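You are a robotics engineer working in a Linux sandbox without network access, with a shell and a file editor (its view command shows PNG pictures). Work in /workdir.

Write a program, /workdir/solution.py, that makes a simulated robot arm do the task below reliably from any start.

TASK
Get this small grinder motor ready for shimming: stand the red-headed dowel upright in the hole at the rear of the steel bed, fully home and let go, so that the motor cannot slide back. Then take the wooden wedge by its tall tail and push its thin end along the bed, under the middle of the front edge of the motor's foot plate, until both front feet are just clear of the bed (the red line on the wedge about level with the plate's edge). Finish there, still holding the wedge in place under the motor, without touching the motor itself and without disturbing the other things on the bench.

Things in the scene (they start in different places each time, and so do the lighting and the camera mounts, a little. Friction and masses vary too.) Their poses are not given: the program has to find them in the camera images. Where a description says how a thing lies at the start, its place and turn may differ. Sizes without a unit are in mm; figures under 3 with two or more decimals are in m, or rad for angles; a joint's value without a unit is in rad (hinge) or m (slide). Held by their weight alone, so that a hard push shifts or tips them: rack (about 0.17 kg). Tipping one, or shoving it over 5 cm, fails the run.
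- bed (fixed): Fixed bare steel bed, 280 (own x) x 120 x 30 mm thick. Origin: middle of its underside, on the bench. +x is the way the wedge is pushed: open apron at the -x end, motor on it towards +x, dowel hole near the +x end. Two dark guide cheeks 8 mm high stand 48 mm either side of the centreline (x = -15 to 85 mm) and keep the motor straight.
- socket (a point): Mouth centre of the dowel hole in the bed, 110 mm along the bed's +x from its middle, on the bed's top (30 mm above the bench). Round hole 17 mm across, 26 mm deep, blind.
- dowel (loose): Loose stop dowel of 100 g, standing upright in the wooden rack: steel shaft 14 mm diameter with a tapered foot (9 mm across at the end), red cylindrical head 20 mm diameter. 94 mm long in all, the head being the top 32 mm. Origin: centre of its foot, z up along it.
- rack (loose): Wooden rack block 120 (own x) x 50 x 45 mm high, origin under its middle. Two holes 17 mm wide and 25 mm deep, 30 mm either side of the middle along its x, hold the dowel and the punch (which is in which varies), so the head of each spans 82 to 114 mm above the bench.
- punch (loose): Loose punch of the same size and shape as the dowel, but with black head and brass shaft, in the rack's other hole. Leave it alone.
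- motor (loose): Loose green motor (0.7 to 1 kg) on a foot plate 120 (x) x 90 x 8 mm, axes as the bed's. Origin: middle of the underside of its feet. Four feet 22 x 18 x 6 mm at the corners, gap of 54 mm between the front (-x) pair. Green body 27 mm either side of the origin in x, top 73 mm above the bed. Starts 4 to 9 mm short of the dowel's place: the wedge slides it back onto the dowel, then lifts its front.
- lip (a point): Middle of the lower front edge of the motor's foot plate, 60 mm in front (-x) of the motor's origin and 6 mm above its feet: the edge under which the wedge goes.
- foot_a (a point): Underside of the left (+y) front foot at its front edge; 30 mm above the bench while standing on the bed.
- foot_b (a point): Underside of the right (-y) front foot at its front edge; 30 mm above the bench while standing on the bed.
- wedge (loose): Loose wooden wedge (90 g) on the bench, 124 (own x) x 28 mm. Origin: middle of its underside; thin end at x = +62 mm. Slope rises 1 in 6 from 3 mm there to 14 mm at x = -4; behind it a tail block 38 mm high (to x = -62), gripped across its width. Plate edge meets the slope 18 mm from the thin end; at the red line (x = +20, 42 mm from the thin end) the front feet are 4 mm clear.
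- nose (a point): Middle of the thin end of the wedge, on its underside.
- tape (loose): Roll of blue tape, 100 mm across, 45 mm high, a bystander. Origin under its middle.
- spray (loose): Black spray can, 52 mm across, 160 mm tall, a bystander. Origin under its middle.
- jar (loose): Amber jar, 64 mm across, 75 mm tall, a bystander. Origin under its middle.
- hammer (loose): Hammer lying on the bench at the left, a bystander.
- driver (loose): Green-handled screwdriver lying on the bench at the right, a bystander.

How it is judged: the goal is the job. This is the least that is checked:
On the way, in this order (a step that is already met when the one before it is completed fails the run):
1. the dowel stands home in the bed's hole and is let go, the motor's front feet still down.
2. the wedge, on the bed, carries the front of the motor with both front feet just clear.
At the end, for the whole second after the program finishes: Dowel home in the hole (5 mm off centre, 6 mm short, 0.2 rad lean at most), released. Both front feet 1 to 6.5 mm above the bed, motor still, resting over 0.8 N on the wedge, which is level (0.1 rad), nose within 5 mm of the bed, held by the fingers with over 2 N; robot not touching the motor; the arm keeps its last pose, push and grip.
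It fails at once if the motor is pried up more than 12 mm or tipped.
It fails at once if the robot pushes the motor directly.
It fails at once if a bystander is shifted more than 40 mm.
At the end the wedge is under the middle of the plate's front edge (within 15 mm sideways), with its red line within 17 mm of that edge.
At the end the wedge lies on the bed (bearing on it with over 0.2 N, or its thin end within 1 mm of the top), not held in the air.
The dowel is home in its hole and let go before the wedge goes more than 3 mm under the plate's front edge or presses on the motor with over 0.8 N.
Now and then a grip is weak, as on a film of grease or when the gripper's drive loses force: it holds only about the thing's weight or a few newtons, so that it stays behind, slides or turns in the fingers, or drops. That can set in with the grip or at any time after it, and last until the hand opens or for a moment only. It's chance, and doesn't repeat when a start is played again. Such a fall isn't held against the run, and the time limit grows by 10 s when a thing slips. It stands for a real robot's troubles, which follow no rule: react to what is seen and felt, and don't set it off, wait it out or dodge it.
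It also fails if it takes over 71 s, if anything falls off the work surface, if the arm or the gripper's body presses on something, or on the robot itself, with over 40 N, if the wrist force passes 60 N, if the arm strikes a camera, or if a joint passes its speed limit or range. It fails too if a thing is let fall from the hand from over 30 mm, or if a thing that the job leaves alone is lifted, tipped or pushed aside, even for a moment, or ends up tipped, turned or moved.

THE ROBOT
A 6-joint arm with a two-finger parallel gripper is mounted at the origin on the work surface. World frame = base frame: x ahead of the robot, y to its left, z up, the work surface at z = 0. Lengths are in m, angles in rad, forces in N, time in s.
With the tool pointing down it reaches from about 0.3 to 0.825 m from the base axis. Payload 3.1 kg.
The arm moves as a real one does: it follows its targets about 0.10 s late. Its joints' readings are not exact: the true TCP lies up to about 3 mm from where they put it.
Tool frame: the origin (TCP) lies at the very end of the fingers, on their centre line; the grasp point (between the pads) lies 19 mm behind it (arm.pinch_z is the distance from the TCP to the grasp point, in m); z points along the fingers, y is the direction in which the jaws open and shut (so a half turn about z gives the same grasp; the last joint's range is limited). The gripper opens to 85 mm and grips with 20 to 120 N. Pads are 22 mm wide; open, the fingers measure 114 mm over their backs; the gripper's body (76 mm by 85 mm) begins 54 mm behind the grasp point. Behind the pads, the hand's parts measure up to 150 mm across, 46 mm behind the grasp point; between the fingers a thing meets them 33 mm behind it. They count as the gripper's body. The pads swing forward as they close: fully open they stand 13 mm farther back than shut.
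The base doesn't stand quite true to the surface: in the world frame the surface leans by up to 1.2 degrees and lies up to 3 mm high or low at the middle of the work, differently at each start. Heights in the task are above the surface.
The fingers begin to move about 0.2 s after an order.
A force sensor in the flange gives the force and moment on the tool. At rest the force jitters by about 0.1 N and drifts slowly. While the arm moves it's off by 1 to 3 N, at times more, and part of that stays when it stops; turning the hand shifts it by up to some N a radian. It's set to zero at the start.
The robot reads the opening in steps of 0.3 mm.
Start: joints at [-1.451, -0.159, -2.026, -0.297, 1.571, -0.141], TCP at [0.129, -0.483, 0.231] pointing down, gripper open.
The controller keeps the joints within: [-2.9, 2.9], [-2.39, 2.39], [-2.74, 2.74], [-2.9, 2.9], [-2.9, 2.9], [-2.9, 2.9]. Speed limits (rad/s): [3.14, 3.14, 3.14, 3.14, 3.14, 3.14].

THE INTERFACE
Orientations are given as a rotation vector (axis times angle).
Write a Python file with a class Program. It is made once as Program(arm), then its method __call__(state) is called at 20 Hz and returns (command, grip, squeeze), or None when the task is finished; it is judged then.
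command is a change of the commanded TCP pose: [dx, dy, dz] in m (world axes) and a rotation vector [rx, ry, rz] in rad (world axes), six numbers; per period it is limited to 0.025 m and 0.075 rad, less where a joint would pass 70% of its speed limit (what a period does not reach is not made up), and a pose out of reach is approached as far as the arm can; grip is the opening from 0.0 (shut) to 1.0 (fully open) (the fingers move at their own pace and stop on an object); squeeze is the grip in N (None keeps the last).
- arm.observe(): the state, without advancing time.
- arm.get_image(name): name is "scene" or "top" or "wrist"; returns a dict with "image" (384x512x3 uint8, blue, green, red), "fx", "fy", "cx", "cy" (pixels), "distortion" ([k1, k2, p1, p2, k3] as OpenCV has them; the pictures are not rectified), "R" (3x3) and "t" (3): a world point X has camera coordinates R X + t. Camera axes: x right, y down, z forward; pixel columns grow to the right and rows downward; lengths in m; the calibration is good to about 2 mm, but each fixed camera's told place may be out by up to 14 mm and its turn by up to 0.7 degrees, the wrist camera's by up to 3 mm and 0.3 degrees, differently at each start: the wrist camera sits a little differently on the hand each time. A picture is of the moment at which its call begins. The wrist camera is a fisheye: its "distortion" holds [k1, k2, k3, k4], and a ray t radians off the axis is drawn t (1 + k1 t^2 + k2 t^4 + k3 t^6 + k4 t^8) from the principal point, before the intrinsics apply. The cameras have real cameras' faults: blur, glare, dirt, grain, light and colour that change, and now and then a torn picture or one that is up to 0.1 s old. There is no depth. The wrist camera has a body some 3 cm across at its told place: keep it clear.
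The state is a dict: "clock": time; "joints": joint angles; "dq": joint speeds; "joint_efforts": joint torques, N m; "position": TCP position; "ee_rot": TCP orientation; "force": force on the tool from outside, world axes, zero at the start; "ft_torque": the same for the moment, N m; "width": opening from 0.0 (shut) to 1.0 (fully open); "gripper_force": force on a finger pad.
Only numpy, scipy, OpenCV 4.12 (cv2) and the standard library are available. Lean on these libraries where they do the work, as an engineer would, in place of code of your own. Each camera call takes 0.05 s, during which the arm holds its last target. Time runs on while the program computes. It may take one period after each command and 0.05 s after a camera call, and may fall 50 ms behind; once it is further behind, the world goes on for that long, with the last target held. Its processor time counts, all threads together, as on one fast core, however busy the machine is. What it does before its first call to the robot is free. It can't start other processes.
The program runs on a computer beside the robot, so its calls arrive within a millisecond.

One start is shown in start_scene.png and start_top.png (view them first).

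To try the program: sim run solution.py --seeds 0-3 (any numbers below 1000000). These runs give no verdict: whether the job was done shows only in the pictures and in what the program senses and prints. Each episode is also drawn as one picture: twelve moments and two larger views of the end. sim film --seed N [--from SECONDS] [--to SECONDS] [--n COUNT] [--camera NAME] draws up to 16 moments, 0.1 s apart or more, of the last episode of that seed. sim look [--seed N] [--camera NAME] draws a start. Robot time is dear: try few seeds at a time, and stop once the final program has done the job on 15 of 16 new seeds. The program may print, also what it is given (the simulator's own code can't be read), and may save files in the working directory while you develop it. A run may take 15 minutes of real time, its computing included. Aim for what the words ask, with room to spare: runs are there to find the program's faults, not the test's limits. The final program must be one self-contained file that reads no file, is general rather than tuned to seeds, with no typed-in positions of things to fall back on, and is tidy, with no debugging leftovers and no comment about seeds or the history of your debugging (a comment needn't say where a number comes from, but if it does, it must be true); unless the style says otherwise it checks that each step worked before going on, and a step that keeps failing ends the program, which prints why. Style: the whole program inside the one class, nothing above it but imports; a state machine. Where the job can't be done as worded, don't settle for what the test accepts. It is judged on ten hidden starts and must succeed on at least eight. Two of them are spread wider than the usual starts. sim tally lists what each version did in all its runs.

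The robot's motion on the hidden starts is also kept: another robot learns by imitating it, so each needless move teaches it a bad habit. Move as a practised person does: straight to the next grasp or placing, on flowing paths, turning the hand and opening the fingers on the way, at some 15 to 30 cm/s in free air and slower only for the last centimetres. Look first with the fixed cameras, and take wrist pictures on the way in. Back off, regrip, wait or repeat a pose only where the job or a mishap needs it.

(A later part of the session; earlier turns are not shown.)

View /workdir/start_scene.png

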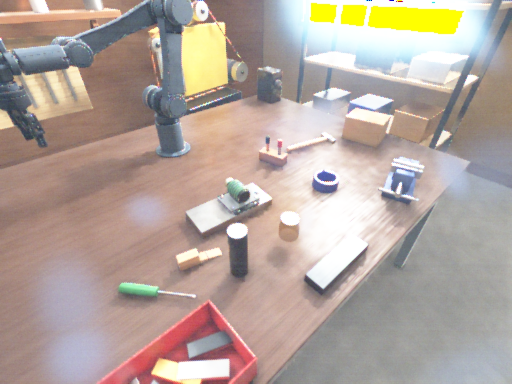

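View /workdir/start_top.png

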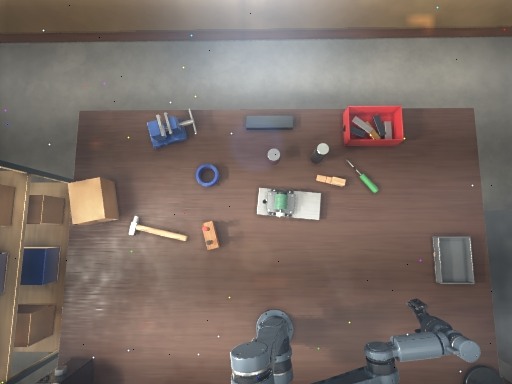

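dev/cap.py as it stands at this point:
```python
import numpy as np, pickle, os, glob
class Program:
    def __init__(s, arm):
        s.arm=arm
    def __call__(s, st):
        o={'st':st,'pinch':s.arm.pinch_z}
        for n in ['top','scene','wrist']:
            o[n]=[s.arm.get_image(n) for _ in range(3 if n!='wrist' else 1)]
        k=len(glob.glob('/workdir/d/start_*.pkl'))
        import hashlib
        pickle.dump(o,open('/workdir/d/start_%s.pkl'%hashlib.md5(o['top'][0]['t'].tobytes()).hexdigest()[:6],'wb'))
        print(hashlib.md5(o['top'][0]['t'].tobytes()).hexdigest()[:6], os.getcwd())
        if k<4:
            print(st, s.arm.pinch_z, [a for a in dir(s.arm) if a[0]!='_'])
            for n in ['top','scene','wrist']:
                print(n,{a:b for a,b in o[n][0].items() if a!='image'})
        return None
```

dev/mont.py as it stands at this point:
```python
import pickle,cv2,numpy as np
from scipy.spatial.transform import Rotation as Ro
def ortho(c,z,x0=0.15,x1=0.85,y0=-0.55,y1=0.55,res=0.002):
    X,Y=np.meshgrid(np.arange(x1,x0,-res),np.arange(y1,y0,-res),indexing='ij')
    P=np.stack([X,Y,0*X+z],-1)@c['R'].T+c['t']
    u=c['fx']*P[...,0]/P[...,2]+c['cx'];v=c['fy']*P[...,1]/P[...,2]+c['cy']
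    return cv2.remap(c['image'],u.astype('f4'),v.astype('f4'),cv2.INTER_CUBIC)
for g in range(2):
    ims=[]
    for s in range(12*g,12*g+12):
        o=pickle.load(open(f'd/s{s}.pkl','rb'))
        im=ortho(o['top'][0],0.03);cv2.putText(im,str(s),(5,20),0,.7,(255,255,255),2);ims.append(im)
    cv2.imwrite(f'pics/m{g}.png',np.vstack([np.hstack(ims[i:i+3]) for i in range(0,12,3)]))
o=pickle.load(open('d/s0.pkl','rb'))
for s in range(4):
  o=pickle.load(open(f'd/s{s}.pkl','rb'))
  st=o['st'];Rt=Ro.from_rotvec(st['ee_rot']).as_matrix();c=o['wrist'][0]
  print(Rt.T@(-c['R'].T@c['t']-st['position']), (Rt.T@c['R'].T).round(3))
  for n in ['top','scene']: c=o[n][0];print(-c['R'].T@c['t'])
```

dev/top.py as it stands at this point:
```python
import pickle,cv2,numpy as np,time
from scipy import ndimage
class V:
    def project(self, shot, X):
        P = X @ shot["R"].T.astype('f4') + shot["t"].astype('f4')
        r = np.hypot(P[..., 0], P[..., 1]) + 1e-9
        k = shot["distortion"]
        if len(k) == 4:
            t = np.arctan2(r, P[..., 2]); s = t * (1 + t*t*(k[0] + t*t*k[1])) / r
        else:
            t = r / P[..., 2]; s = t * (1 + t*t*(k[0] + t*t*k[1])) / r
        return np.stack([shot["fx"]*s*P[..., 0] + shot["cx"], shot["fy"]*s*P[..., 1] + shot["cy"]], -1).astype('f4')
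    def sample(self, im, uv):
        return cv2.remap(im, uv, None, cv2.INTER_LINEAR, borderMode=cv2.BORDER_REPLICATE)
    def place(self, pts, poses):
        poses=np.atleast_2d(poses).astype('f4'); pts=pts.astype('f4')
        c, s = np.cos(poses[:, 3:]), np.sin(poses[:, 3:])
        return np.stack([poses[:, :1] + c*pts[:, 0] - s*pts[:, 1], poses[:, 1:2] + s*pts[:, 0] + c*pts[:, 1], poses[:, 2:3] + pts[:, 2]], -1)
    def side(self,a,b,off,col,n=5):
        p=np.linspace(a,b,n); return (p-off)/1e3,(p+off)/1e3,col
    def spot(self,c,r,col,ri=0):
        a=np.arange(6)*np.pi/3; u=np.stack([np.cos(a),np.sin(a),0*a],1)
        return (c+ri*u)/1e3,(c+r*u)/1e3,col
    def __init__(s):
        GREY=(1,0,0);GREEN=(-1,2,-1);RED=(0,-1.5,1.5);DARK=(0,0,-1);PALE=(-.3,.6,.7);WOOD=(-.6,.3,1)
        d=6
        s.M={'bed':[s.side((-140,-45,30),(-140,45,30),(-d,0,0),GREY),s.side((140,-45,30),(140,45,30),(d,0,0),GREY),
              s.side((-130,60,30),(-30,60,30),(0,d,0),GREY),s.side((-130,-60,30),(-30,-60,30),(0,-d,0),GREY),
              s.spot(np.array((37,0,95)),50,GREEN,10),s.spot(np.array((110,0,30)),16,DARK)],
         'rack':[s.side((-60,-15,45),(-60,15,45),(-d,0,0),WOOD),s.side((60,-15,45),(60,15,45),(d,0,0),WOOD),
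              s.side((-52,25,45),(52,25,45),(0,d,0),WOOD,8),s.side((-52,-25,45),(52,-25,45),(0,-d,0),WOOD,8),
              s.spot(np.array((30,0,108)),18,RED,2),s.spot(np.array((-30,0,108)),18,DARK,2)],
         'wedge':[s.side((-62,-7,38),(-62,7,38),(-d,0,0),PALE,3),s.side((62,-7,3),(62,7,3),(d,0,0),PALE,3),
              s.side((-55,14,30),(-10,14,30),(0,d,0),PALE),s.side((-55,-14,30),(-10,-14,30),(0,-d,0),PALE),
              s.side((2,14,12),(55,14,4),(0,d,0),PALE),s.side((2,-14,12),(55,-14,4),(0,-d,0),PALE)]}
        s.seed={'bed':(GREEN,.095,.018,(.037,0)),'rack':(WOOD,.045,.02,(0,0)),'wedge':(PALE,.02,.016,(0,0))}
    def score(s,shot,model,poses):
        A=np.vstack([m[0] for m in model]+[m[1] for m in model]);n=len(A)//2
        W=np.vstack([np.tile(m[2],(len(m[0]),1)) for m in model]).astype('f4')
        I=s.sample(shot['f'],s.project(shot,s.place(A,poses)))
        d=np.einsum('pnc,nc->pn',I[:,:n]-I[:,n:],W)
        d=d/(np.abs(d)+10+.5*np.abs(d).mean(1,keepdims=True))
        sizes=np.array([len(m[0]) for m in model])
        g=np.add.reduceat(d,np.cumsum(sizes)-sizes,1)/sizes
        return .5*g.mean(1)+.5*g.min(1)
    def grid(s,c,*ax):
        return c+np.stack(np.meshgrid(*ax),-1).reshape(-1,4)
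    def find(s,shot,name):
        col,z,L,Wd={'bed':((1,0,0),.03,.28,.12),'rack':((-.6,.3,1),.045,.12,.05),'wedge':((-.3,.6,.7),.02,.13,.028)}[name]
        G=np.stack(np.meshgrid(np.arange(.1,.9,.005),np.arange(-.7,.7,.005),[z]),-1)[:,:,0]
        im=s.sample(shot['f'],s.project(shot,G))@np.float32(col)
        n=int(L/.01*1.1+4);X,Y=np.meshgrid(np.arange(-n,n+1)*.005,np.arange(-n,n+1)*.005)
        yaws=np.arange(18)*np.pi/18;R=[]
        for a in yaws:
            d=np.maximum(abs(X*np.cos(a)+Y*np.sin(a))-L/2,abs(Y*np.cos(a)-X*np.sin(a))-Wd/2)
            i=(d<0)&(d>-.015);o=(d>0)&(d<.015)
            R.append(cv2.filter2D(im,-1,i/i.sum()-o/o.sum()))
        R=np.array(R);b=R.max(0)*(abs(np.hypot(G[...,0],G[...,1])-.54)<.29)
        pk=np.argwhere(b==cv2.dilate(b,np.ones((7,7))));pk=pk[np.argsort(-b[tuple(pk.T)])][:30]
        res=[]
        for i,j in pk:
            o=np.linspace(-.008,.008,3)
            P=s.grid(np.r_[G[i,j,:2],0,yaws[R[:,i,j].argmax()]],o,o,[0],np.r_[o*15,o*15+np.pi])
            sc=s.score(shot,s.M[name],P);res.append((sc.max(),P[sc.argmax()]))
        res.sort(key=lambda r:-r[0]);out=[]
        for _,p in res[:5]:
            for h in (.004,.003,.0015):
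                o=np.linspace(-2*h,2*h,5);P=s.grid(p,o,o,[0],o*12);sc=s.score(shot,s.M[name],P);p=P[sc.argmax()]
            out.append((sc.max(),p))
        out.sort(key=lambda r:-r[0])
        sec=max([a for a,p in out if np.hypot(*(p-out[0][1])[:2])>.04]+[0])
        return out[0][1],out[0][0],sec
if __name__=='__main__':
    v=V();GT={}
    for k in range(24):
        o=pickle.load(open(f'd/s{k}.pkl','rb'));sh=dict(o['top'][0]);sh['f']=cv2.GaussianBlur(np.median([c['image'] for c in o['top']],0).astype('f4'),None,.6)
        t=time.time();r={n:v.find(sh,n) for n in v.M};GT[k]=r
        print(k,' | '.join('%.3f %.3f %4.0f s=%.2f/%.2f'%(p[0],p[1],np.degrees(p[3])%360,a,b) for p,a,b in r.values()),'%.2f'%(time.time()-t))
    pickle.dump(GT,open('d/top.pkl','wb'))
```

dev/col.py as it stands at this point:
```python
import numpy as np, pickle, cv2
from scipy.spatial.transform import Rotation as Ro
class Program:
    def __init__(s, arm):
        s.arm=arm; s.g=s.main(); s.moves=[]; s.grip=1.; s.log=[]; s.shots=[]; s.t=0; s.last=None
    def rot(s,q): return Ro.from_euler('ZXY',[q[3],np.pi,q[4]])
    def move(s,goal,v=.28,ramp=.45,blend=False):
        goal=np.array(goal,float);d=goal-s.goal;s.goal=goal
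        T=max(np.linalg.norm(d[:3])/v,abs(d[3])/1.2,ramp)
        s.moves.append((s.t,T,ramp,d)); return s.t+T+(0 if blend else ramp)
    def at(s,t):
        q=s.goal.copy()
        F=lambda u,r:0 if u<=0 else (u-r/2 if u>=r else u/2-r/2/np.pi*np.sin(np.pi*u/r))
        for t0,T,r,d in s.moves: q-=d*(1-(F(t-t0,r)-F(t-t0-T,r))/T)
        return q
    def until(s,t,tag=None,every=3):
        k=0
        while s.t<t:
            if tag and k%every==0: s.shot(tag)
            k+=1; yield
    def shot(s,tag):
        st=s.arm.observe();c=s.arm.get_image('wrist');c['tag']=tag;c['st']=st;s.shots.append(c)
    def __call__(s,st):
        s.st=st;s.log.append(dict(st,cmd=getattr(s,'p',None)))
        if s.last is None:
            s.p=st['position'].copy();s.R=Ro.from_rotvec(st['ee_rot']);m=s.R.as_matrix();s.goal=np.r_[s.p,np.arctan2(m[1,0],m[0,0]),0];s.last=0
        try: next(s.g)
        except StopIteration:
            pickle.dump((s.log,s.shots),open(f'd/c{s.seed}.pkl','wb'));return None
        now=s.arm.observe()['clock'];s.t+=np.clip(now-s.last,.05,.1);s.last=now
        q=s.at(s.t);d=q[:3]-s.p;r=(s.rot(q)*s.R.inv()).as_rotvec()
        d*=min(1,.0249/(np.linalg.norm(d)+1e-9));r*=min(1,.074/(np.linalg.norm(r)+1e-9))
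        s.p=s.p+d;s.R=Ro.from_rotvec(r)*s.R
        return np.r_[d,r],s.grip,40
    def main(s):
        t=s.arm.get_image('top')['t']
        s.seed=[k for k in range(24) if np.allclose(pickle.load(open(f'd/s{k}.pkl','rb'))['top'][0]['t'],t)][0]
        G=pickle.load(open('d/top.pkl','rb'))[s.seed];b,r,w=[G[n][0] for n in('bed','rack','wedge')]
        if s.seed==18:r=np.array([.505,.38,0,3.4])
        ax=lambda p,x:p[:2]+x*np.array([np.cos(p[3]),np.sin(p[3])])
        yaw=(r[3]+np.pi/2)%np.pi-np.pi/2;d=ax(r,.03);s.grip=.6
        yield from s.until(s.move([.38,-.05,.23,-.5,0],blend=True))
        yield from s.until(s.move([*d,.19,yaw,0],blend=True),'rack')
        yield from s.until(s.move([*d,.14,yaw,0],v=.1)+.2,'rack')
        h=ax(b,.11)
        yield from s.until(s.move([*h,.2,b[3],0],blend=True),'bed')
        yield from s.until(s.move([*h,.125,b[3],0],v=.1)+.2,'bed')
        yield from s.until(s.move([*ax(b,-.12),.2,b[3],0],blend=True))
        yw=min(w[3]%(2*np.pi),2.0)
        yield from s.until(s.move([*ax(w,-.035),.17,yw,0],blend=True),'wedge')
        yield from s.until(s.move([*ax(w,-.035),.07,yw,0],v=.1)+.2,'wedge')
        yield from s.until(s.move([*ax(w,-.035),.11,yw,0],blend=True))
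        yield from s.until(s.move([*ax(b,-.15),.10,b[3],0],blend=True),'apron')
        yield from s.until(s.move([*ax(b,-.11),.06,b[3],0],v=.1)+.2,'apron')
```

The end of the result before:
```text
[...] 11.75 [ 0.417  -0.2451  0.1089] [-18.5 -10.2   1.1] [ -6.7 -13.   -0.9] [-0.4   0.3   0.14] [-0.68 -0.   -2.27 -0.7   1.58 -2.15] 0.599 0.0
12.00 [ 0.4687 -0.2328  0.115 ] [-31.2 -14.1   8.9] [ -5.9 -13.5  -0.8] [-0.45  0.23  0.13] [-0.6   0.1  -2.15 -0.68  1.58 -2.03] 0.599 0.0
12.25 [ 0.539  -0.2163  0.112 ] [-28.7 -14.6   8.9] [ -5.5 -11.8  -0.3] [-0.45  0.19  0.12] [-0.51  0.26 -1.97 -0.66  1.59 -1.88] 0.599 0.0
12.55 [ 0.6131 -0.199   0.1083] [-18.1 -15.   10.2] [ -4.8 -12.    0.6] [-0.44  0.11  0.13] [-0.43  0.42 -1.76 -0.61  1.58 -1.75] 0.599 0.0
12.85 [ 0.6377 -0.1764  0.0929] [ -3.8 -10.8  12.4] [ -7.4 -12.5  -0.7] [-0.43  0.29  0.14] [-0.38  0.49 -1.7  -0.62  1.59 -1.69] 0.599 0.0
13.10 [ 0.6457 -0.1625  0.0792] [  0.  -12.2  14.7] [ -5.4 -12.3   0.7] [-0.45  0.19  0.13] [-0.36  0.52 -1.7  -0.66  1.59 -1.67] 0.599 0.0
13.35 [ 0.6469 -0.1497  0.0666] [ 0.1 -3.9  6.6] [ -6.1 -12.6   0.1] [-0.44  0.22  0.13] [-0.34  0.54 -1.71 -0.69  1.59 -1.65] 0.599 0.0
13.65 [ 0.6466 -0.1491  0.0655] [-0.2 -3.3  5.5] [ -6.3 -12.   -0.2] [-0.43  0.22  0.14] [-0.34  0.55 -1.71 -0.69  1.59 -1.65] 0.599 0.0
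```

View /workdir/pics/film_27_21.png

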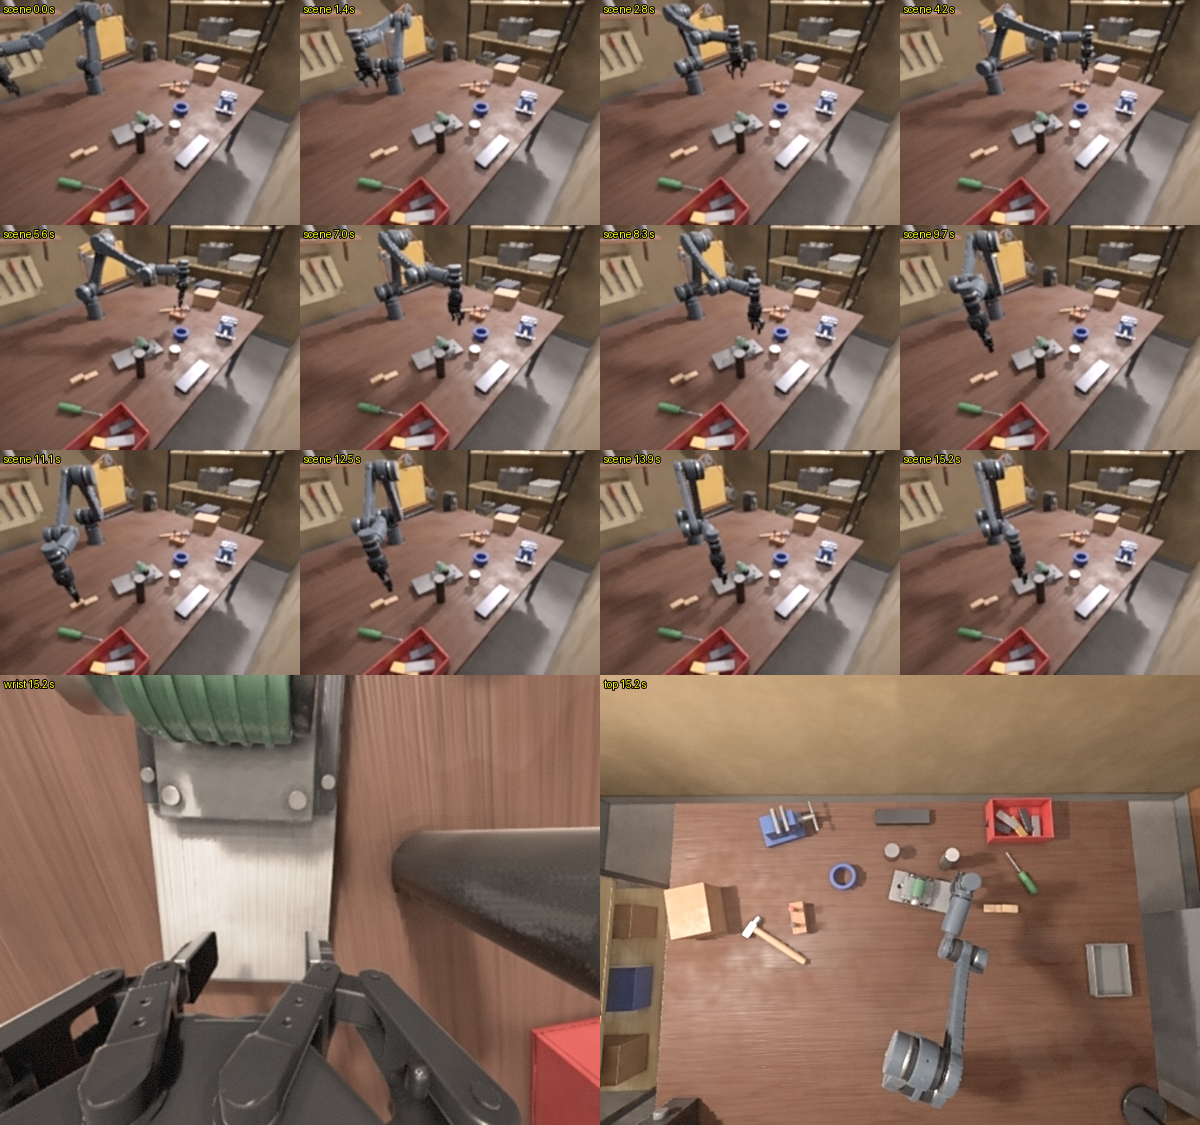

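```bash
cd /workdir; sed -i 's/if k<4:/if False:/' dev/cap.py; sim run dev/cap.py --seeds 24-59 | grep -E "seed|workdir" | paste - - | awk '{print $2,$(NF-1)}' | tr -d : > d/idx.txt; while read s h; do mv d/start_$h.pkl d/s$s.pkl; done < d/idx.txt
sed -i 's/for g in range(2)/for g in range(2,5)/; s/x0=0.15,x1=0.85/x0=0.25,x1=0.9/' dev/mont.py; python3 dev/mont.py >/dev/null; python3 -c "
import cv2,numpy as np
cv2.imwrite('pics/m.png',cv2.resize(np.vstack([cv2.imread(f'pics/m{i}.png') for i in (2,3,4)]),None,fx=.55,fy=.55,interpolation=cv2.INTER_AREA))"
```

View /workdir/pics/m.png

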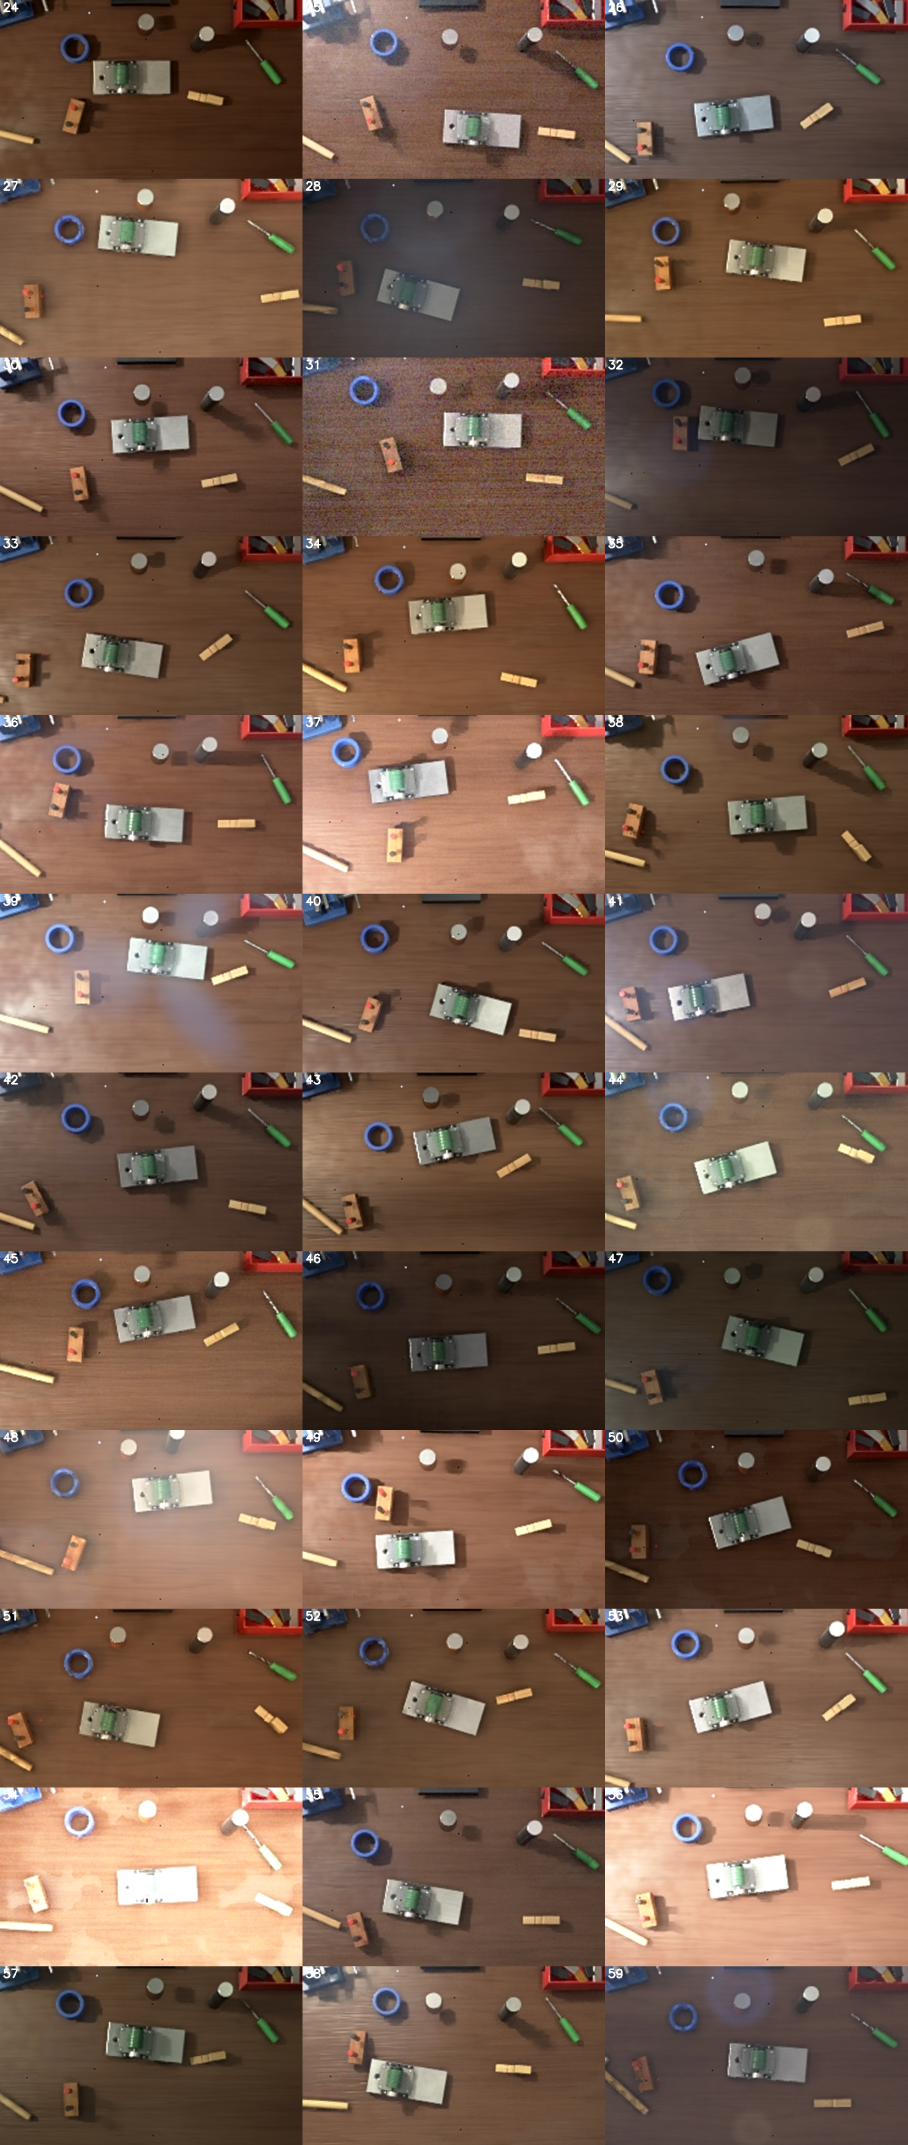

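```bash
cd /workdir; cat > dev/vis.txt <<'E'
    # ------------------------------------------------------------------ outline models

    @staticmethod
    def line(a, b, normal, colours, count=6, base=None, depth=20, core=True):
        """Probes (mm) along a straight edge of a thing that stands out by one of two colour cues.

        base: height of the foot of the wall under the edge; depth: how far in the colour reaches;
        core: the thing isn't believed without this edge.
        """
        top = np.linspace(a, b, count)
        foot = top.copy()
        if base is not None:
            foot[:, 2] = base
        normals = np.broadcast_to(normal, top.shape)
        return {"top": top / 1e3, "foot": foot / 1e3, "normal": normals,
                "tangent": np.tile(np.subtract(b, a) / np.linalg.norm(np.subtract(b, a)), (count, 1)),
                "colours": np.tile(colours, (count, 1, 1)),
                "depth": np.full(count, depth / 1e3), "size": [count], "core": [core]}

    def ring(self, centre, radius, colours, count=12, base=None, arc=(0, 2 * np.pi), core=True):
        """Probes along a level circle, or an arc of it."""
        angles = arc[0] + (arc[1] - arc[0]) * (np.arange(count) + 0.5) / count
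        out = np.stack([np.cos(angles), np.sin(angles), np.zeros(count)], axis=1)
        part = self.line(centre, np.add(centre, (1, 0, 0)), out, colours, count, base, 0.8 * radius, core)
        for key in ("top", "foot"):
            part[key] = part[key][0] + out * radius / 1e3
        part["tangent"] = np.cross((0, 0, 1), out)
        return part

    def flanks(self, a, b, half_width, colours, **options):
        """The two edges at +y and -y of a shape whose middle runs from a to b."""
        return [self.line(np.add(a, (0, s * half_width, 0)), np.add(b, (0, s * half_width, 0)),
                          (0, s, 0), colours, **options) for s in (1, -1)]

    def end(self, x, half_length, z, facing, colours, **options):
        """An edge across the shape, facing +x or -x."""
        return self.line((x, -half_length, z), (x, half_length, z), (facing, 0, 0), colours, **options)

    def build_models(self):
        # Each cue is a pair of weightings of blue, green and red; the one with more contrast counts.
        steel = ((1, 0, 0), (1, 0.3, -1))
        green = ((-0.7, 1.5, -0.8), (0, 1.5, -1.5))
        red = ((0, -1.5, 1.5), (0.7, -1.5, 0.8))
        dark = ((0, 0, -1), (-0.3, -0.4, -0.3))
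        wood = ((-0.6, 0.3, 1), (0, 1, 0))
        pale = ((-1, 0.4, 0.8), (0.2, 0.6, 0.2))
        either = ((0.4, 0.3, 0.3), (-0.4, -0.3, -0.3))
        bed = [self.end(-140, 52, 30, -1, steel, count=10), self.end(140, 52, 30, 1, steel, count=10),
               *self.flanks((-134, 0, 30), (-30, 0, 30), 60, steel, count=8),
               *self.flanks((98, 0, 30), (135, 0, 30), 60, steel, core=False),
               self.ring((110, 0, 30), 8.5, dark, core=False)]
        motor = [self.end(10, 20, 80, -1, green, count=3, core=False),
                 self.end(64, 20, 80, 1, green, count=3, core=False)]
        rack = [self.end(-60, 18, 45, -1, wood, base=0), self.end(60, 18, 45, 1, wood, base=0),
                *self.flanks((-54, 0, 45), (54, 0, 45), 25, wood, count=10, base=0),
                self.ring((30, 0, 114), 10, red, count=14, base=82, core=False),
                self.ring((-30, 0, 114), 10, dark, count=14, base=82, core=False)]
        slope = [self.end(62, 10, 3, 1, pale, base=0),
                 *self.flanks((2, 0, 13), (58, 0, 3.7), 14, pale, base=0),
                 self.join([self.end(20 + 1.5 * s, 10, 10, s, red, count=4, depth=1.5) for s in (1, -1)], False)]
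        tail = [self.end(-62, 9, 38, -1, pale, base=0),
                *self.flanks((-56, 0, 38), (-8, 0, 38), 14, pale, base=0)]
        lying = [self.end(-16, 5, 10, -1, red, count=3), self.end(16, 4, 10, 1, red, count=3, core=False),
                 *self.flanks((-12, 0, 10), (12, 0, 10), 10, red, depth=8),
                 *self.flanks((22, 0, 9), (66, 0, 7), 7, either, depth=6, count=8)]
        can = [self.ring((0, 0, 160), 26, steel), self.ring((0, 0, 100), 26, dark, base=0, core=False)]
        models = {"bed": bed + motor, "bed top": bed, "rack": rack, "wedge": slope + tail,
                  "lying dowel": lying, "can": can}
        return {name: self.join(parts) for name, parts in models.items()}

    @staticmethod
    def join(parts, core=None):
        """Stack parts into one model; with core given, they count as a single edge."""
        model = {key: np.concatenate([part[key] for part in parts]) for key in parts[0]}
        if core is not None:
            model.update(size=[len(model["top"])], core=[core])
        return {key: np.float32(value) if key not in ("size", "core") else np.array(value)
                for key, value in model.items()}

    # ------------------------------------------------------------------ geometry

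    @staticmethod
    def turn(pose):
        """Rotation of a pose, or of rows of poses, (x, y, z, yaw, pitch)."""
        return Rotation.from_euler("ZY", np.asarray(pose)[..., 3:5])

    def place(self, points, poses):
        """Points of a thing, put at one pose or at each of many."""
        poses = np.asarray(poses)
        turned = np.float32(points) @ np.float32(self.turn(poses).as_matrix()).swapaxes(-1, -2)
        return turned + np.float32(poses[..., None, :3])

    @staticmethod
    def project(shot, points):
        """Pixels of points, for whole batches of poses at once (cv2.projectPoints is too slow for that)."""
        x, y, z = np.moveaxis(np.float32(points) @ np.float32(shot["R"].T) + np.float32(shot["t"]), -1, 0)
        radius = np.sqrt(x * x + y * y) + 1e-9
        k1, k2 = map(float, shot["distortion"][:2])
        ray = np.arctan2(radius, z) if len(shot["distortion"]) == 4 else radius / z
        scale = ray * (1 + ray * ray * (k1 + k2 * ray * ray)) / radius
        return np.stack([float(shot["fx"]) * scale * x + float(shot["cx"]),
                         float(shot["fy"]) * scale * y + float(shot["cy"])], axis=-1)

    @staticmethod
    def sample(shot, pixels):
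        """Colours at an array of pixels; NaN where the picture shows nothing of use."""
        return cv2.remap(shot["image"], np.float32(pixels), None, cv2.INTER_LINEAR, borderValue=(np.nan,) * 3)

    def walls_in_view(self, shot, model, poses):
        """For each pose and probe, whether the wall under that edge faces the camera."""
        eye = self.turn(poses).inv().apply(-shot["R"].T @ shot["t"] - poses[..., :3])
        return eye @ model["normal"].T > (model["top"] * model["normal"]).sum(axis=1)

    # ------------------------------------------------------------------ finding things

    def score(self, shot, model, poses, gap):
        """How well each pose explains the picture (-1 to 1), from colours gap either side of the edges."""
        inner = model["top"] - model["normal"] * np.minimum(model["depth"], gap)[:, None]
        outer = np.where(self.walls_in_view(shot, model, poses)[..., None], model["foot"], model["top"])
        inside, outside = (self.sample(shot, self.project(shot, self.place(points, poses)))
                           for points in (inner, outer + model["normal"] * gap))
        step = inside - outside
        contrast = np.maximum(*(np.einsum("pnc,nc->pn", step, model["colours"][:, i]) for i in (0, 1)))
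        seen = np.isfinite(contrast)
        contrast[~seen] = 0
        contrast /= np.abs(contrast) + 8 + 0.5 * np.abs(contrast).mean(axis=1, keepdims=True)
        starts = np.cumsum(model["size"]) - model["size"]
        share = np.add.reduceat(seen, starts, axis=1, dtype=np.float32) / model["size"]
        edges = np.add.reduceat(contrast, starts, axis=1) / model["size"]
        mean = edges.mean(axis=1)
        weakest = np.where(model["core"] & (share > 0.7), edges, mean[:, None]).min(axis=1)
        return 0.6 * mean + 0.4 * weakest

    def search(self, shot, model, pose, spans, gap):
        """Best (score, pose) on a grid within spans of pose, then on a finer grid around that."""
        steps = np.array([gap, gap, gap, gap / 0.06, gap / 0.06])
        for _ in range(2):
            counts = np.ceil(np.divide(spans, steps) - 1e-6)
            axes = [np.linspace(-span, span, 2 * int(n) + 1) for span, n in zip(spans, counts)]
            poses = pose + np.stack(np.meshgrid(*axes), axis=-1).reshape(-1, 5)
            scores = self.score(shot, model, poses, gap)
            pose = poses[scores.argmax()]
            spans, steps = np.minimum(spans, 2 * steps / 3), steps / 3
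        return scores.max(), pose

    def candidates(self, shot, name):
        """Rough poses at which a fixed camera shows a patch of the thing's colour and size."""
        colour, height, length, width = self.PATCHES[name]
        cell = 0.005
        grid = np.stack(np.meshgrid(np.arange(0.1, 0.9, cell), np.arange(-0.75, 0.75, cell), height), -1)[:, :, 0]
        plan = np.nan_to_num(self.sample(shot, self.project(shot, grid))) @ np.float32(colour)
        half = int(np.hypot(length, width) / 2 / cell) + 4
        x, y = np.meshgrid(*2 * [np.arange(-half, half + 1) * cell])
        yaws = np.arange(0, np.pi, np.pi / 18) if length > width else np.zeros(1)
        responses = []
        for yaw in yaws:
            out = np.maximum(abs(x * np.cos(yaw) + y * np.sin(yaw)) - length / 2,
                             abs(y * np.cos(yaw) - x * np.sin(yaw)) - width / 2)
            inside, outside = (out < 0) & (out > -0.015), (out > 0) & (out < 0.015)
            responses.append(cv2.filter2D(plan, -1, inside / inside.sum() - outside / outside.sum()))
        radius = np.hypot(grid[..., 0], grid[..., 1])
        best = np.max(responses, axis=0) * ((radius > 0.25) & (radius < 0.88))
        peaks = np.argwhere(best == cv2.dilate(best, np.ones((7, 7))))
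        peaks = peaks[np.argsort(-best[tuple(peaks.T)])[:24]]
        return [np.r_[grid[i, j, :2], 0, yaws[np.argmax([r[i, j] for r in responses])], 0] for i, j in peaks]

    def locate(self, shots, name):
        """(score, pose) of a thing anywhere on the bench, as both fixed cameras agree on it."""
        model, gap, found = self.models[name], 0.006, []
        nearby = np.stack(np.meshgrid([-0.007, 0, 0.007], [-0.007, 0, 0.007], 0, [-0.12, 0, 0.12], 0), -1)
        for first, second in (shots, shots[::-1]):
            rough = np.array([pose + (0, 0, 0, flip, 0) for pose in self.candidates(first, name)
                              for flip in (0, np.pi)])
            scores = self.score(first, model, (rough[:, None] + nearby.reshape(-1, 5)).reshape(-1, 5), gap)
            for pose in rough[np.argsort(-scores.reshape(len(rough), -1).max(axis=1))[:5]]:
                own, pose = self.search(first, model, pose, (0.012, 0.012, 0, 0.2, 0), gap)
                other, seen = self.search(second, model, pose, (0.042, 0.042, 0, 0, 0), gap)
                found.append(((own + other) / 2, pose if first is shots[0] or other < 0.3 else seen))
            if max(score for score, _ in found) > 0.45:
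                break
        return max(found, key=lambda entry: entry[0])

    def fit(self, shot, model, pose, spread):
        """Least-squares fit of a model's edges to the picture: (share of edge points that agree, pose).

        spread says how far each coordinate may plausibly lie from pose; zero holds it.
        """
        start, spread, change = pose, np.array(spread), np.zeros(5)
        for reach in (7, 4):
            walls = self.walls_in_view(shot, model, pose)[:, None]
            points = np.stack([model["top"], np.where(walls, model["foot"], model["top"])])
            pixels, along, out = self.project(shot, self.place(
                points[1] + 1e-3 * np.stack([0 * model["normal"], model["tangent"], model["normal"]]), pose))
            normal = (along - pixels)[:, ::-1] * (1, -1)
            normal *= np.sign((normal * (out - pixels)).sum(axis=1, keepdims=True))
            normal /= np.linalg.norm(normal, axis=1, keepdims=True) + 1e-9
            offsets = np.arange(-reach - 1, reach + 1.1, 0.5)
            profile = self.sample(shot, pixels[:, None] + offsets[:, None] * normal[:, None])
            drop = np.einsum("nsc,nkc->nsk", profile[:, :-4] - profile[:, 4:], model["colours"]).max(axis=2)
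            drop = np.nan_to_num(drop) * np.exp(-0.5 * (offsets[2:-2] / reach) ** 2)
            strength = drop.max(axis=1)
            near = abs(np.arange(drop.shape[1]) - drop.argmax(axis=1)[:, None]) <= 3
            peak = near * np.maximum(drop - 0.6 * strength[:, None], 0) + 1e-9
            edge = pixels + normal * (peak @ offsets[2:-2] / peak.sum(axis=1))[:, None]
            weight = np.clip((strength - 3) / 12, 0, 1) * np.isfinite(profile[:, 2 * reach - 2:2 * reach + 7]).all((1, 2))

            def misfit(change):
                pixels = self.project(shot, self.place(points, start + change * spread))
                top, foot = ((pixels - edge) * normal).sum(axis=2)
                return np.where(abs(top) < abs(foot), top, foot)

            def residuals(change):
                error = misfit(change)
                return np.r_[0.5 * weight * np.sign(error) * np.sqrt(np.log1p(error ** 2)), change]

            change = least_squares(residuals, change + 1, args=(), max_nfev=8, diff_step=0.01, xtol=0.01, ftol=0.01).x if False else \
                least_squares(lambda c: residuals(c - 10), change + 10, diff_step=1e-3, max_nfev=8, ftol=0.005).x - 10
            pose = start + change * spread
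        return np.mean(weight * (abs(misfit(change)) < 1.5)), pose

    def mask_hand(self, shot, opening):
        """Blank the fingers and the palm in a wrist picture that is calibrated in the hand's frame."""
        half = opening / 2 - 0.001
        tip = 0.013 * (opening / self.SPAN) ** 2 - 0.003
        for s in (1, -1):
            outline = np.array([(-0.012, s * half, 0.045), (-0.012, s * half, tip), (0.012, s * half, tip),
                                (0.012, s * (half + 0.015), tip), (0.02, s * (half + 0.045), tip + 0.035),
                                (0.02, s * 0.2, 0.06), (-0.1, s * 0.2, 0.06), (-0.1, 0, 0.06), (0.015, 0, 0.05),
                                (0.015, s * half, 0.05)])
            inner = np.array([(-0.012, s * half, tip), (0.012, s * half, tip), (0.015, s * half, 0.05), (-0.012, s * half, 0.05)])
            for polygon in (outline, inner):
                cv2.fillPoly(shot["image"], [np.int32(self.project(shot, polygon))], (np.nan,) * 3)
E
cat > dev/vt.py <<'E'
import pickle,cv2,numpy as np,time,sys
cv2.setNumThreads(1)
from scipy.spatial.transform import Rotation
from scipy.optimize import least_squares
exec('''class V:
    SPAN=.085
    PATCHES={'bed':((1,0,0),.03,.28,.12),'rack':((-.4,.6,.7),.045,.12,.05),'wedge':((0,.6,.5),.02,.13,.028),'can':((1,0,0),.16,.052,.052)}
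'''+open('/workdir/dev/vis.txt').read())
v=V();v.models=v.build_models()
def fixed(o): return [dict(o[n][0],image=cv2.GaussianBlur(np.median([c['image'] for c in o[n]],0).astype('f4'),None,.6)) for n in('top','scene')]
if __name__=='__main__':
  GT={};ims=[]
  for k in range(60):
    sh=fixed(pickle.load(open(f'd/s{k}.pkl','rb')))
    t=time.time();r={n:v.locate(sh,n) for n in v.PATCHES};GT[k]=r
    w=r['wedge'][1];g=v.place([[-.03,0,0]],w)[0];c=v.turn(w).inv().apply(r['can'][1][:3]-g)
    print(k,' | '.join('%.3f %.3f %4.0f s=%.2f'%(p[0],p[1],np.degrees(p[3])%360,a) for a,p in r.values()),'%.2f'%(time.time()-t),'can',c[:2].round(2),'q6 %.2f'%(np.arctan2(g[1],g[0])-np.arcsin(.07/np.hypot(*g[:2]))-w[3]%(2*np.pi)))
  pickle.dump(GT,open('d/top2.pkl','wb'))
E
OMP_NUM_THREADS=1 python3 dev/vt.py
```

```text
0 0.677 -0.041   74 s=0.55 | 0.547 0.332  336 s=0.50 | 0.415 -0.206   86 s=0.60 | 0.767 -0.206  195 s=0.48 0.37 can [ 0.05 -0.35] q6 -2.17
1 0.619 0.021  106 s=0.53 | 0.528 0.284  182 s=0.52 | 0.406 -0.395  118 s=0.58 | 0.784 -0.154  354 s=0.52 0.36 can [ 0.06 -0.45] q6 -2.97
2 0.604 0.014   76 s=0.56 | 0.552 0.320  342 s=0.53 | 0.455 -0.374   50 s=0.60 | 0.724 -0.263  354 s=0.51 0.36 can [ 0.29 -0.13] q6 -1.73
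3 0.576 -0.042   94 s=0.56 | 0.609 0.300  184 s=0.51 | 0.533 -0.348  100 s=0.60 | 0.769 -0.209   10 s=0.55 0.36 can [ 0.13 -0.26] q6 -2.46
4 0.558 0.100   74 s=0.57 | 0.521 0.315  174 s=0.54 | 0.640 -0.287  104 s=0.59 | 0.703 -0.198  167 s=0.49 0.42 can [ 0.1  -0.08] q6 -2.37
5 0.665 0.029   84 s=0.53 | 0.413 0.329  354 s=0.49 | 0.485 -0.275   90 s=0.60 | 0.702 -0.198  182 s=0.52 0.36 can [ 0.11 -0.22] q6 -2.25
6 0.551 0.007   86 s=0.47 | 0.461 0.389   20 s=0.51 | 0.553 -0.450   94 s=0.61 | 0.752 -0.173  193 s=0.49 0.37 can [ 0.29 -0.22] q6 -2.45
7 0.580 0.068   80 s=0.53 | 0.589 0.178  169 s=0.43 | 0.445 -0.282   44 s=0.61 | 0.770 -0.220  345 s=0.53 0.46 can [ 0.31 -0.18] q6 -1.53
8 0.537 0.020  100 s=0.54 | 0.596 0.243  158 s=0.52 | 0.477 -0.320   68 s=0.59 | 0.729 -0.210  178 s=0.53 0.41 can [ 0.23 -0.19] q6 -1.95
9 0.669 -0.011  100 s=0.53 | 0.559 0.247  340 s=0.54 | 0.577 -0.243  108 s=0.58 | 0.773 -0.236  190 s=0.55 0.38 can [-0.02 -0.19] q6 -2.43
10 0.614 -0.014   78 s=0.59 | 0.422 0.364  178 s=0.53 | 0.450 -0.392   88 s=0.61 | 0.744 -0.231  350 s=0.51 0.38 can [ 0.2  -0.29] q6 -2.41
11 0.470 -0.003   74 s=0.56 | 0.413 0.268  192 s=0.52 | 0.457 -0.265   68 s=0.61 | 0.699 -0.241  170 s=0.52 0.68 can [ 0.14 -0.22] q6 -1.90
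12 0.535 0.154   80 s=0.54 | 0.476 0.478   22 s=0.47 | 0.553 -0.278   66 s=0.61 | 0.772 -0.198    6 s=0.57 0.48 can [ 0.19 -0.17] q6 -1.78
13 0.547 0.083   82 s=0.57 | 0.471 0.407   22 s=0.49 | 0.610 -0.252  122 s=0.53 | 0.712 -0.232  195 s=0.52 0.38 can [-0.01 -0.1 ] q6 -2.65
14 0.630 0.164  102 s=0.53 | 0.423 0.437  176 s=0.45 | 0.497 -0.262  108 s=0.59 | 0.756 -0.165    2 s=0.53 0.56 can [ 0.04 -0.28] q6 -2.53
15 0.463 0.137   76 s=0.55 | 0.405 0.407  196 s=0.54 | 0.659 -0.245  128 s=0.57 | 0.749 -0.208  172 s=0.51 0.37 can [ 0.   -0.09] q6 -2.71
16 0.668 -0.001   84 s=0.52 | 0.502 0.387    2 s=0.51 | 0.600 -0.265   76 s=0.52 | 0.717 -0.240  176 s=0.52 0.37 can [ 0.08 -0.11] q6 -1.90
17 0.534 0.051   84 s=0.54 | 0.398 0.289  180 s=0.44 | 0.542 -0.297  128 s=0.57 | 0.733 -0.195  182 s=0.52 0.48 can [-0.01 -0.21] q6 -2.86
18 0.517 0.032   74 s=0.54 | 0.485 0.380  196 s=0.46 | 0.458 -0.343   92 s=0.60 | 0.752 -0.193  188 s=0.56 0.39 can [ 0.17 -0.3 ] q6 -2.41
19 0.457 0.162   76 s=0.52 | 0.505 0.392  178 s=0.43 | 0.373 -0.272   86 s=0.59 | 0.762 -0.213  180 s=0.52 0.49 can [ 0.11 -0.38] q6 -2.33
20 0.590 -0.070   90 s=0.54 | 0.426 0.315  356 s=0.52 | 0.470 -0.340   92 s=0.60 | 0.714 -0.251  170 s=0.49 0.38 can [ 0.11 -0.25] q6 -2.39
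21 0.629 -0.055   76 s=0.52 | 0.534 0.449   10 s=0.52 | 0.560 -0.357   84 s=0.59 | 0.729 -0.129    0 s=0.45 0.41 can [ 0.27 -0.15] q6 -2.18
22 0.482 0.059   96 s=0.42 | 0.586 0.375  156 s=0.45 | 0.582 -0.255  112 s=0.59 | 0.753 -0.194  188 s=0.49 0.60 can [ 0.02 -0.18] q6 -2.50
23 0.646 -0.036   76 s=0.53 | 0.435 0.325  354 s=0.47 | 0.498 -0.203  118 s=0.56 | 0.779 -0.185  358 s=0.50 0.37 can [-0.09 -0.26] q6 -2.61
24 0.620 0.069   90 s=0.51 | 0.477 0.280  342 s=0.52 | 0.545 -0.198   76 s=0.60 | 0.732 -0.170  178 s=0.46 0.35 can [ 0.1  -0.17] q6 -1.85
25 0.434 -0.104   86 s=0.57 | 0.486 0.298  198 s=0.52 | 0.418 -0.375   82 s=0.60 | 0.736 -0.259  356 s=0.51 0.37 can [ 0.19 -0.3 ] q6 -2.33
26 0.480 0.085   96 s=0.53 | 0.397 0.403  182 s=0.50 | 0.480 -0.220  128 s=0.56 | 0.728 -0.156    0 s=0.50 0.37 can [-0.07 -0.23] q6 -2.82
27 0.694 0.052   84 s=0.53 | 0.457 0.430   10 s=0.52 | 0.475 -0.470   98 s=0.60 | 0.751 -0.232  184 s=0.55 0.36 can [ 0.23 -0.31] q6 -2.62
28 0.477 0.128   74 s=0.54 | 0.536 0.388    8 s=0.49 | 0.518 -0.320   82 s=0.59 | 0.739 -0.179  193 s=0.49 0.36 can [ 0.2 -0.2] q6 -2.14
29 0.603 -0.033   82 s=0.56 | 0.555 0.340  184 s=0.53 | 0.385 -0.315   96 s=0.59 | 0.729 -0.215   10 s=0.46 0.35 can [ 0.09 -0.35] q6 -2.54
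30 0.623 0.007   94 s=0.51 | 0.442 0.260    6 s=0.54 | 0.453 -0.248  102 s=0.58 | 0.723 -0.205  195 s=0.52 0.35 can [ 0.02 -0.27] q6 -2.45
31 0.637 -0.103   88 s=0.57 | 0.547 0.227  198 s=0.56 | 0.460 -0.332   82 s=0.60 | 0.761 -0.180  186 s=0.53 0.36 can [ 0.22 -0.28] q6 -2.23
32 0.651 0.066   84 s=0.53 | 0.625 0.275  180 s=0.50 | 0.548 -0.365  116 s=0.57 | 0.727 -0.174  347 s=0.49 0.38 can [ 0.12 -0.24] q6 -2.74
33 0.467 0.107   80 s=0.55 | 0.485 0.210  160 s=0.42 | 0.496 -0.235  128 s=0.56 | 0.777 -0.176   15 s=0.52 0.49 can [-0.1  -0.26] q6 -2.82
34 0.619 0.020   96 s=0.52 | 0.467 0.372  186 s=0.50 | 0.378 -0.239   78 s=0.60 | 0.765 -0.199    8 s=0.50 0.37 can [ 0.15 -0.37] q6 -2.14
35 0.457 0.066  106 s=0.53 | 0.464 0.395  174 s=0.49 | 0.563 -0.398  104 s=0.60 | 0.701 -0.197  190 s=0.51 0.42 can [ 0.19 -0.18] q6 -2.56
36 0.507 0.030   86 s=0.56 | 0.590 0.335  346 s=0.48 | 0.507 -0.310   90 s=0.60 | 0.742 -0.170  356 s=0.51 0.40 can [ 0.17 -0.23] q6 -2.28
37 0.657 0.167   96 s=0.53 | 0.423 0.215  358 s=0.45 | 0.603 -0.266  100 s=0.49 | 0.727 -0.244  356 s=0.55 0.46 can [ 0.03 -0.13] q6 -2.30
38 0.537 -0.036   94 s=0.50 | 0.515 0.447  164 s=0.47 | 0.425 -0.367   38 s=0.60 | 0.729 -0.195  178 s=0.53 0.57 can [ 0.38 -0.05] q6 -1.56
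39 0.667 -0.055   84 s=0.52 | 0.562 0.252  178 s=0.52 | 0.605 -0.287  108 s=0.58 | 0.885 -0.050  191 s=0.46 0.49 can [ 0.17 -0.34] q6 -2.46
40 0.477 -0.058   74 s=0.57 | 0.502 0.043  346 s=0.49 | 0.387 -0.307   82 s=0.61 | 0.706 -0.177  176 s=0.51 0.41 can [ 0.2 -0.3] q6 -2.29
41 0.527 0.177  102 s=0.50 | 0.496 0.455   14 s=0.47 | 0.562 -0.334  110 s=0.57 | 0.757 -0.162  184 s=0.50 0.37 can [ 0.12 -0.24] q6 -2.59
42 0.559 -0.023   96 s=0.53 | 0.440 0.420  208 s=0.46 | 0.412 -0.353   78 s=0.59 | 0.780 -0.180  347 s=0.54 0.37 can [ 0.28 -0.32] q6 -2.24
43 0.653 -0.002  102 s=0.50 | 0.397 0.369  192 s=0.45 | 0.561 -0.220  120 s=0.57 | 0.736 -0.213  350 s=0.50 0.47 can [-0.05 -0.16] q6 -2.61
44 0.556 0.075  106 s=0.54 | 0.466 0.464   16 s=0.48 | 0.610 -0.367   66 s=0.61 | 0.781 -0.211  190 s=0.48 0.38 can [ 0.24 -0.09] q6 -1.84
45 0.655 -0.010  100 s=0.50 | 0.628 0.094  190 s=0.43 | 0.600 -0.255  118 s=0.58 | 0.756 -0.220  349 s=0.48 0.51 can [-0.01 -0.15] q6 -2.59
46 0.533 0.020   94 s=0.51 | 0.427 0.337   10 s=0.50 | 0.550 -0.375   96 s=0.60 | 0.772 -0.185  352 s=0.49 0.55 can [ 0.19 -0.24] q6 -2.41
47 0.576 -0.022   76 s=0.56 | 0.407 0.377   16 s=0.48 | 0.363 -0.406  100 s=0.58 | 0.772 -0.185  178 s=0.48 0.38 can [ 0.18 -0.44] q6 -2.74
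48 0.679 -0.073   96 s=0.54 | 0.455 0.280  160 s=0.54 | 0.570 -0.389   72 s=0.61 | 0.835 -0.077  176 s=0.50 0.38 can [ 0.41 -0.16] q6 -2.00
49 0.468 0.140   94 s=0.51 | 0.633 0.254  356 s=0.56 | 0.546 -0.291  104 s=0.59 | 0.758 -0.238  182 s=0.52 0.38 can [ 0.03 -0.22] q6 -2.45
50 0.565 0.021  106 s=0.52 | 0.493 0.423  174 s=0.51 | 0.470 -0.210   70 s=0.60 | 0.726 -0.203  176 s=0.48 0.42 can [ 0.12 -0.24] q6 -1.84
51 0.482 0.119   80 s=0.53 | 0.454 0.475   24 s=0.47 | 0.500 -0.440   46 s=0.60 | 0.764 -0.161  170 s=0.47 0.37 can [0.41 0.  ] q6 -1.68
52 0.538 0.037   72 s=0.58 | 0.566 0.143  342 s=0.48 | 0.583 -0.220  102 s=0.57 | 0.729 -0.201  358 s=0.51 0.41 can [ 0.02 -0.15] q6 -2.30
53 0.546 0.093  106 s=0.53 | 0.443 0.444    8 s=0.53 | 0.541 -0.303  128 s=0.57 | 0.784 -0.255  172 s=0.53 0.38 can [-0.08 -0.22] q6 -2.87
54 0.543 -0.022   92 s=0.51 | 0.513 0.415  189 s=0.49 | 0.477 -0.448   62 s=0.58 | 0.751 -0.279  167 s=0.53 0.37 can [ 0.31 -0.16] q6 -1.99
55 0.485 0.111   80 s=0.52 | 0.383 0.348   14 s=0.49 | 0.418 -0.320   90 s=0.60 | 0.715 -0.255  358 s=0.51 0.37 can [ 0.09 -0.3 ] q6 -2.40
56 0.579 0.036   98 s=0.51 | 0.451 0.399  194 s=0.42 | 0.555 -0.344   98 s=0.59 | 0.775 -0.149  184 s=0.51 0.48 can [ 0.19 -0.25] q6 -2.41
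57 0.623 0.021   84 s=0.55 | 0.417 0.290    0 s=0.50 | 0.568 -0.208  100 s=0.57 | 0.769 -0.233  182 s=0.53 0.38 can [-0.03 -0.19] q6 -2.25
58 0.482 0.174   80 s=0.54 | 0.601 0.350  172 s=0.47 | 0.528 -0.216   84 s=0.60 | 0.722 -0.193    8 s=0.52 0.41 can [ 0.07 -0.19] q6 -2.03
59 0.552 -0.042   86 s=0.55 | 0.559 0.070  174 s=0.42 | 0.403 -0.280   92 s=0.57 | 0.749 -0.170  186 s=0.49 0.48 can [ 0.13 -0.35] q6 -2.40
```

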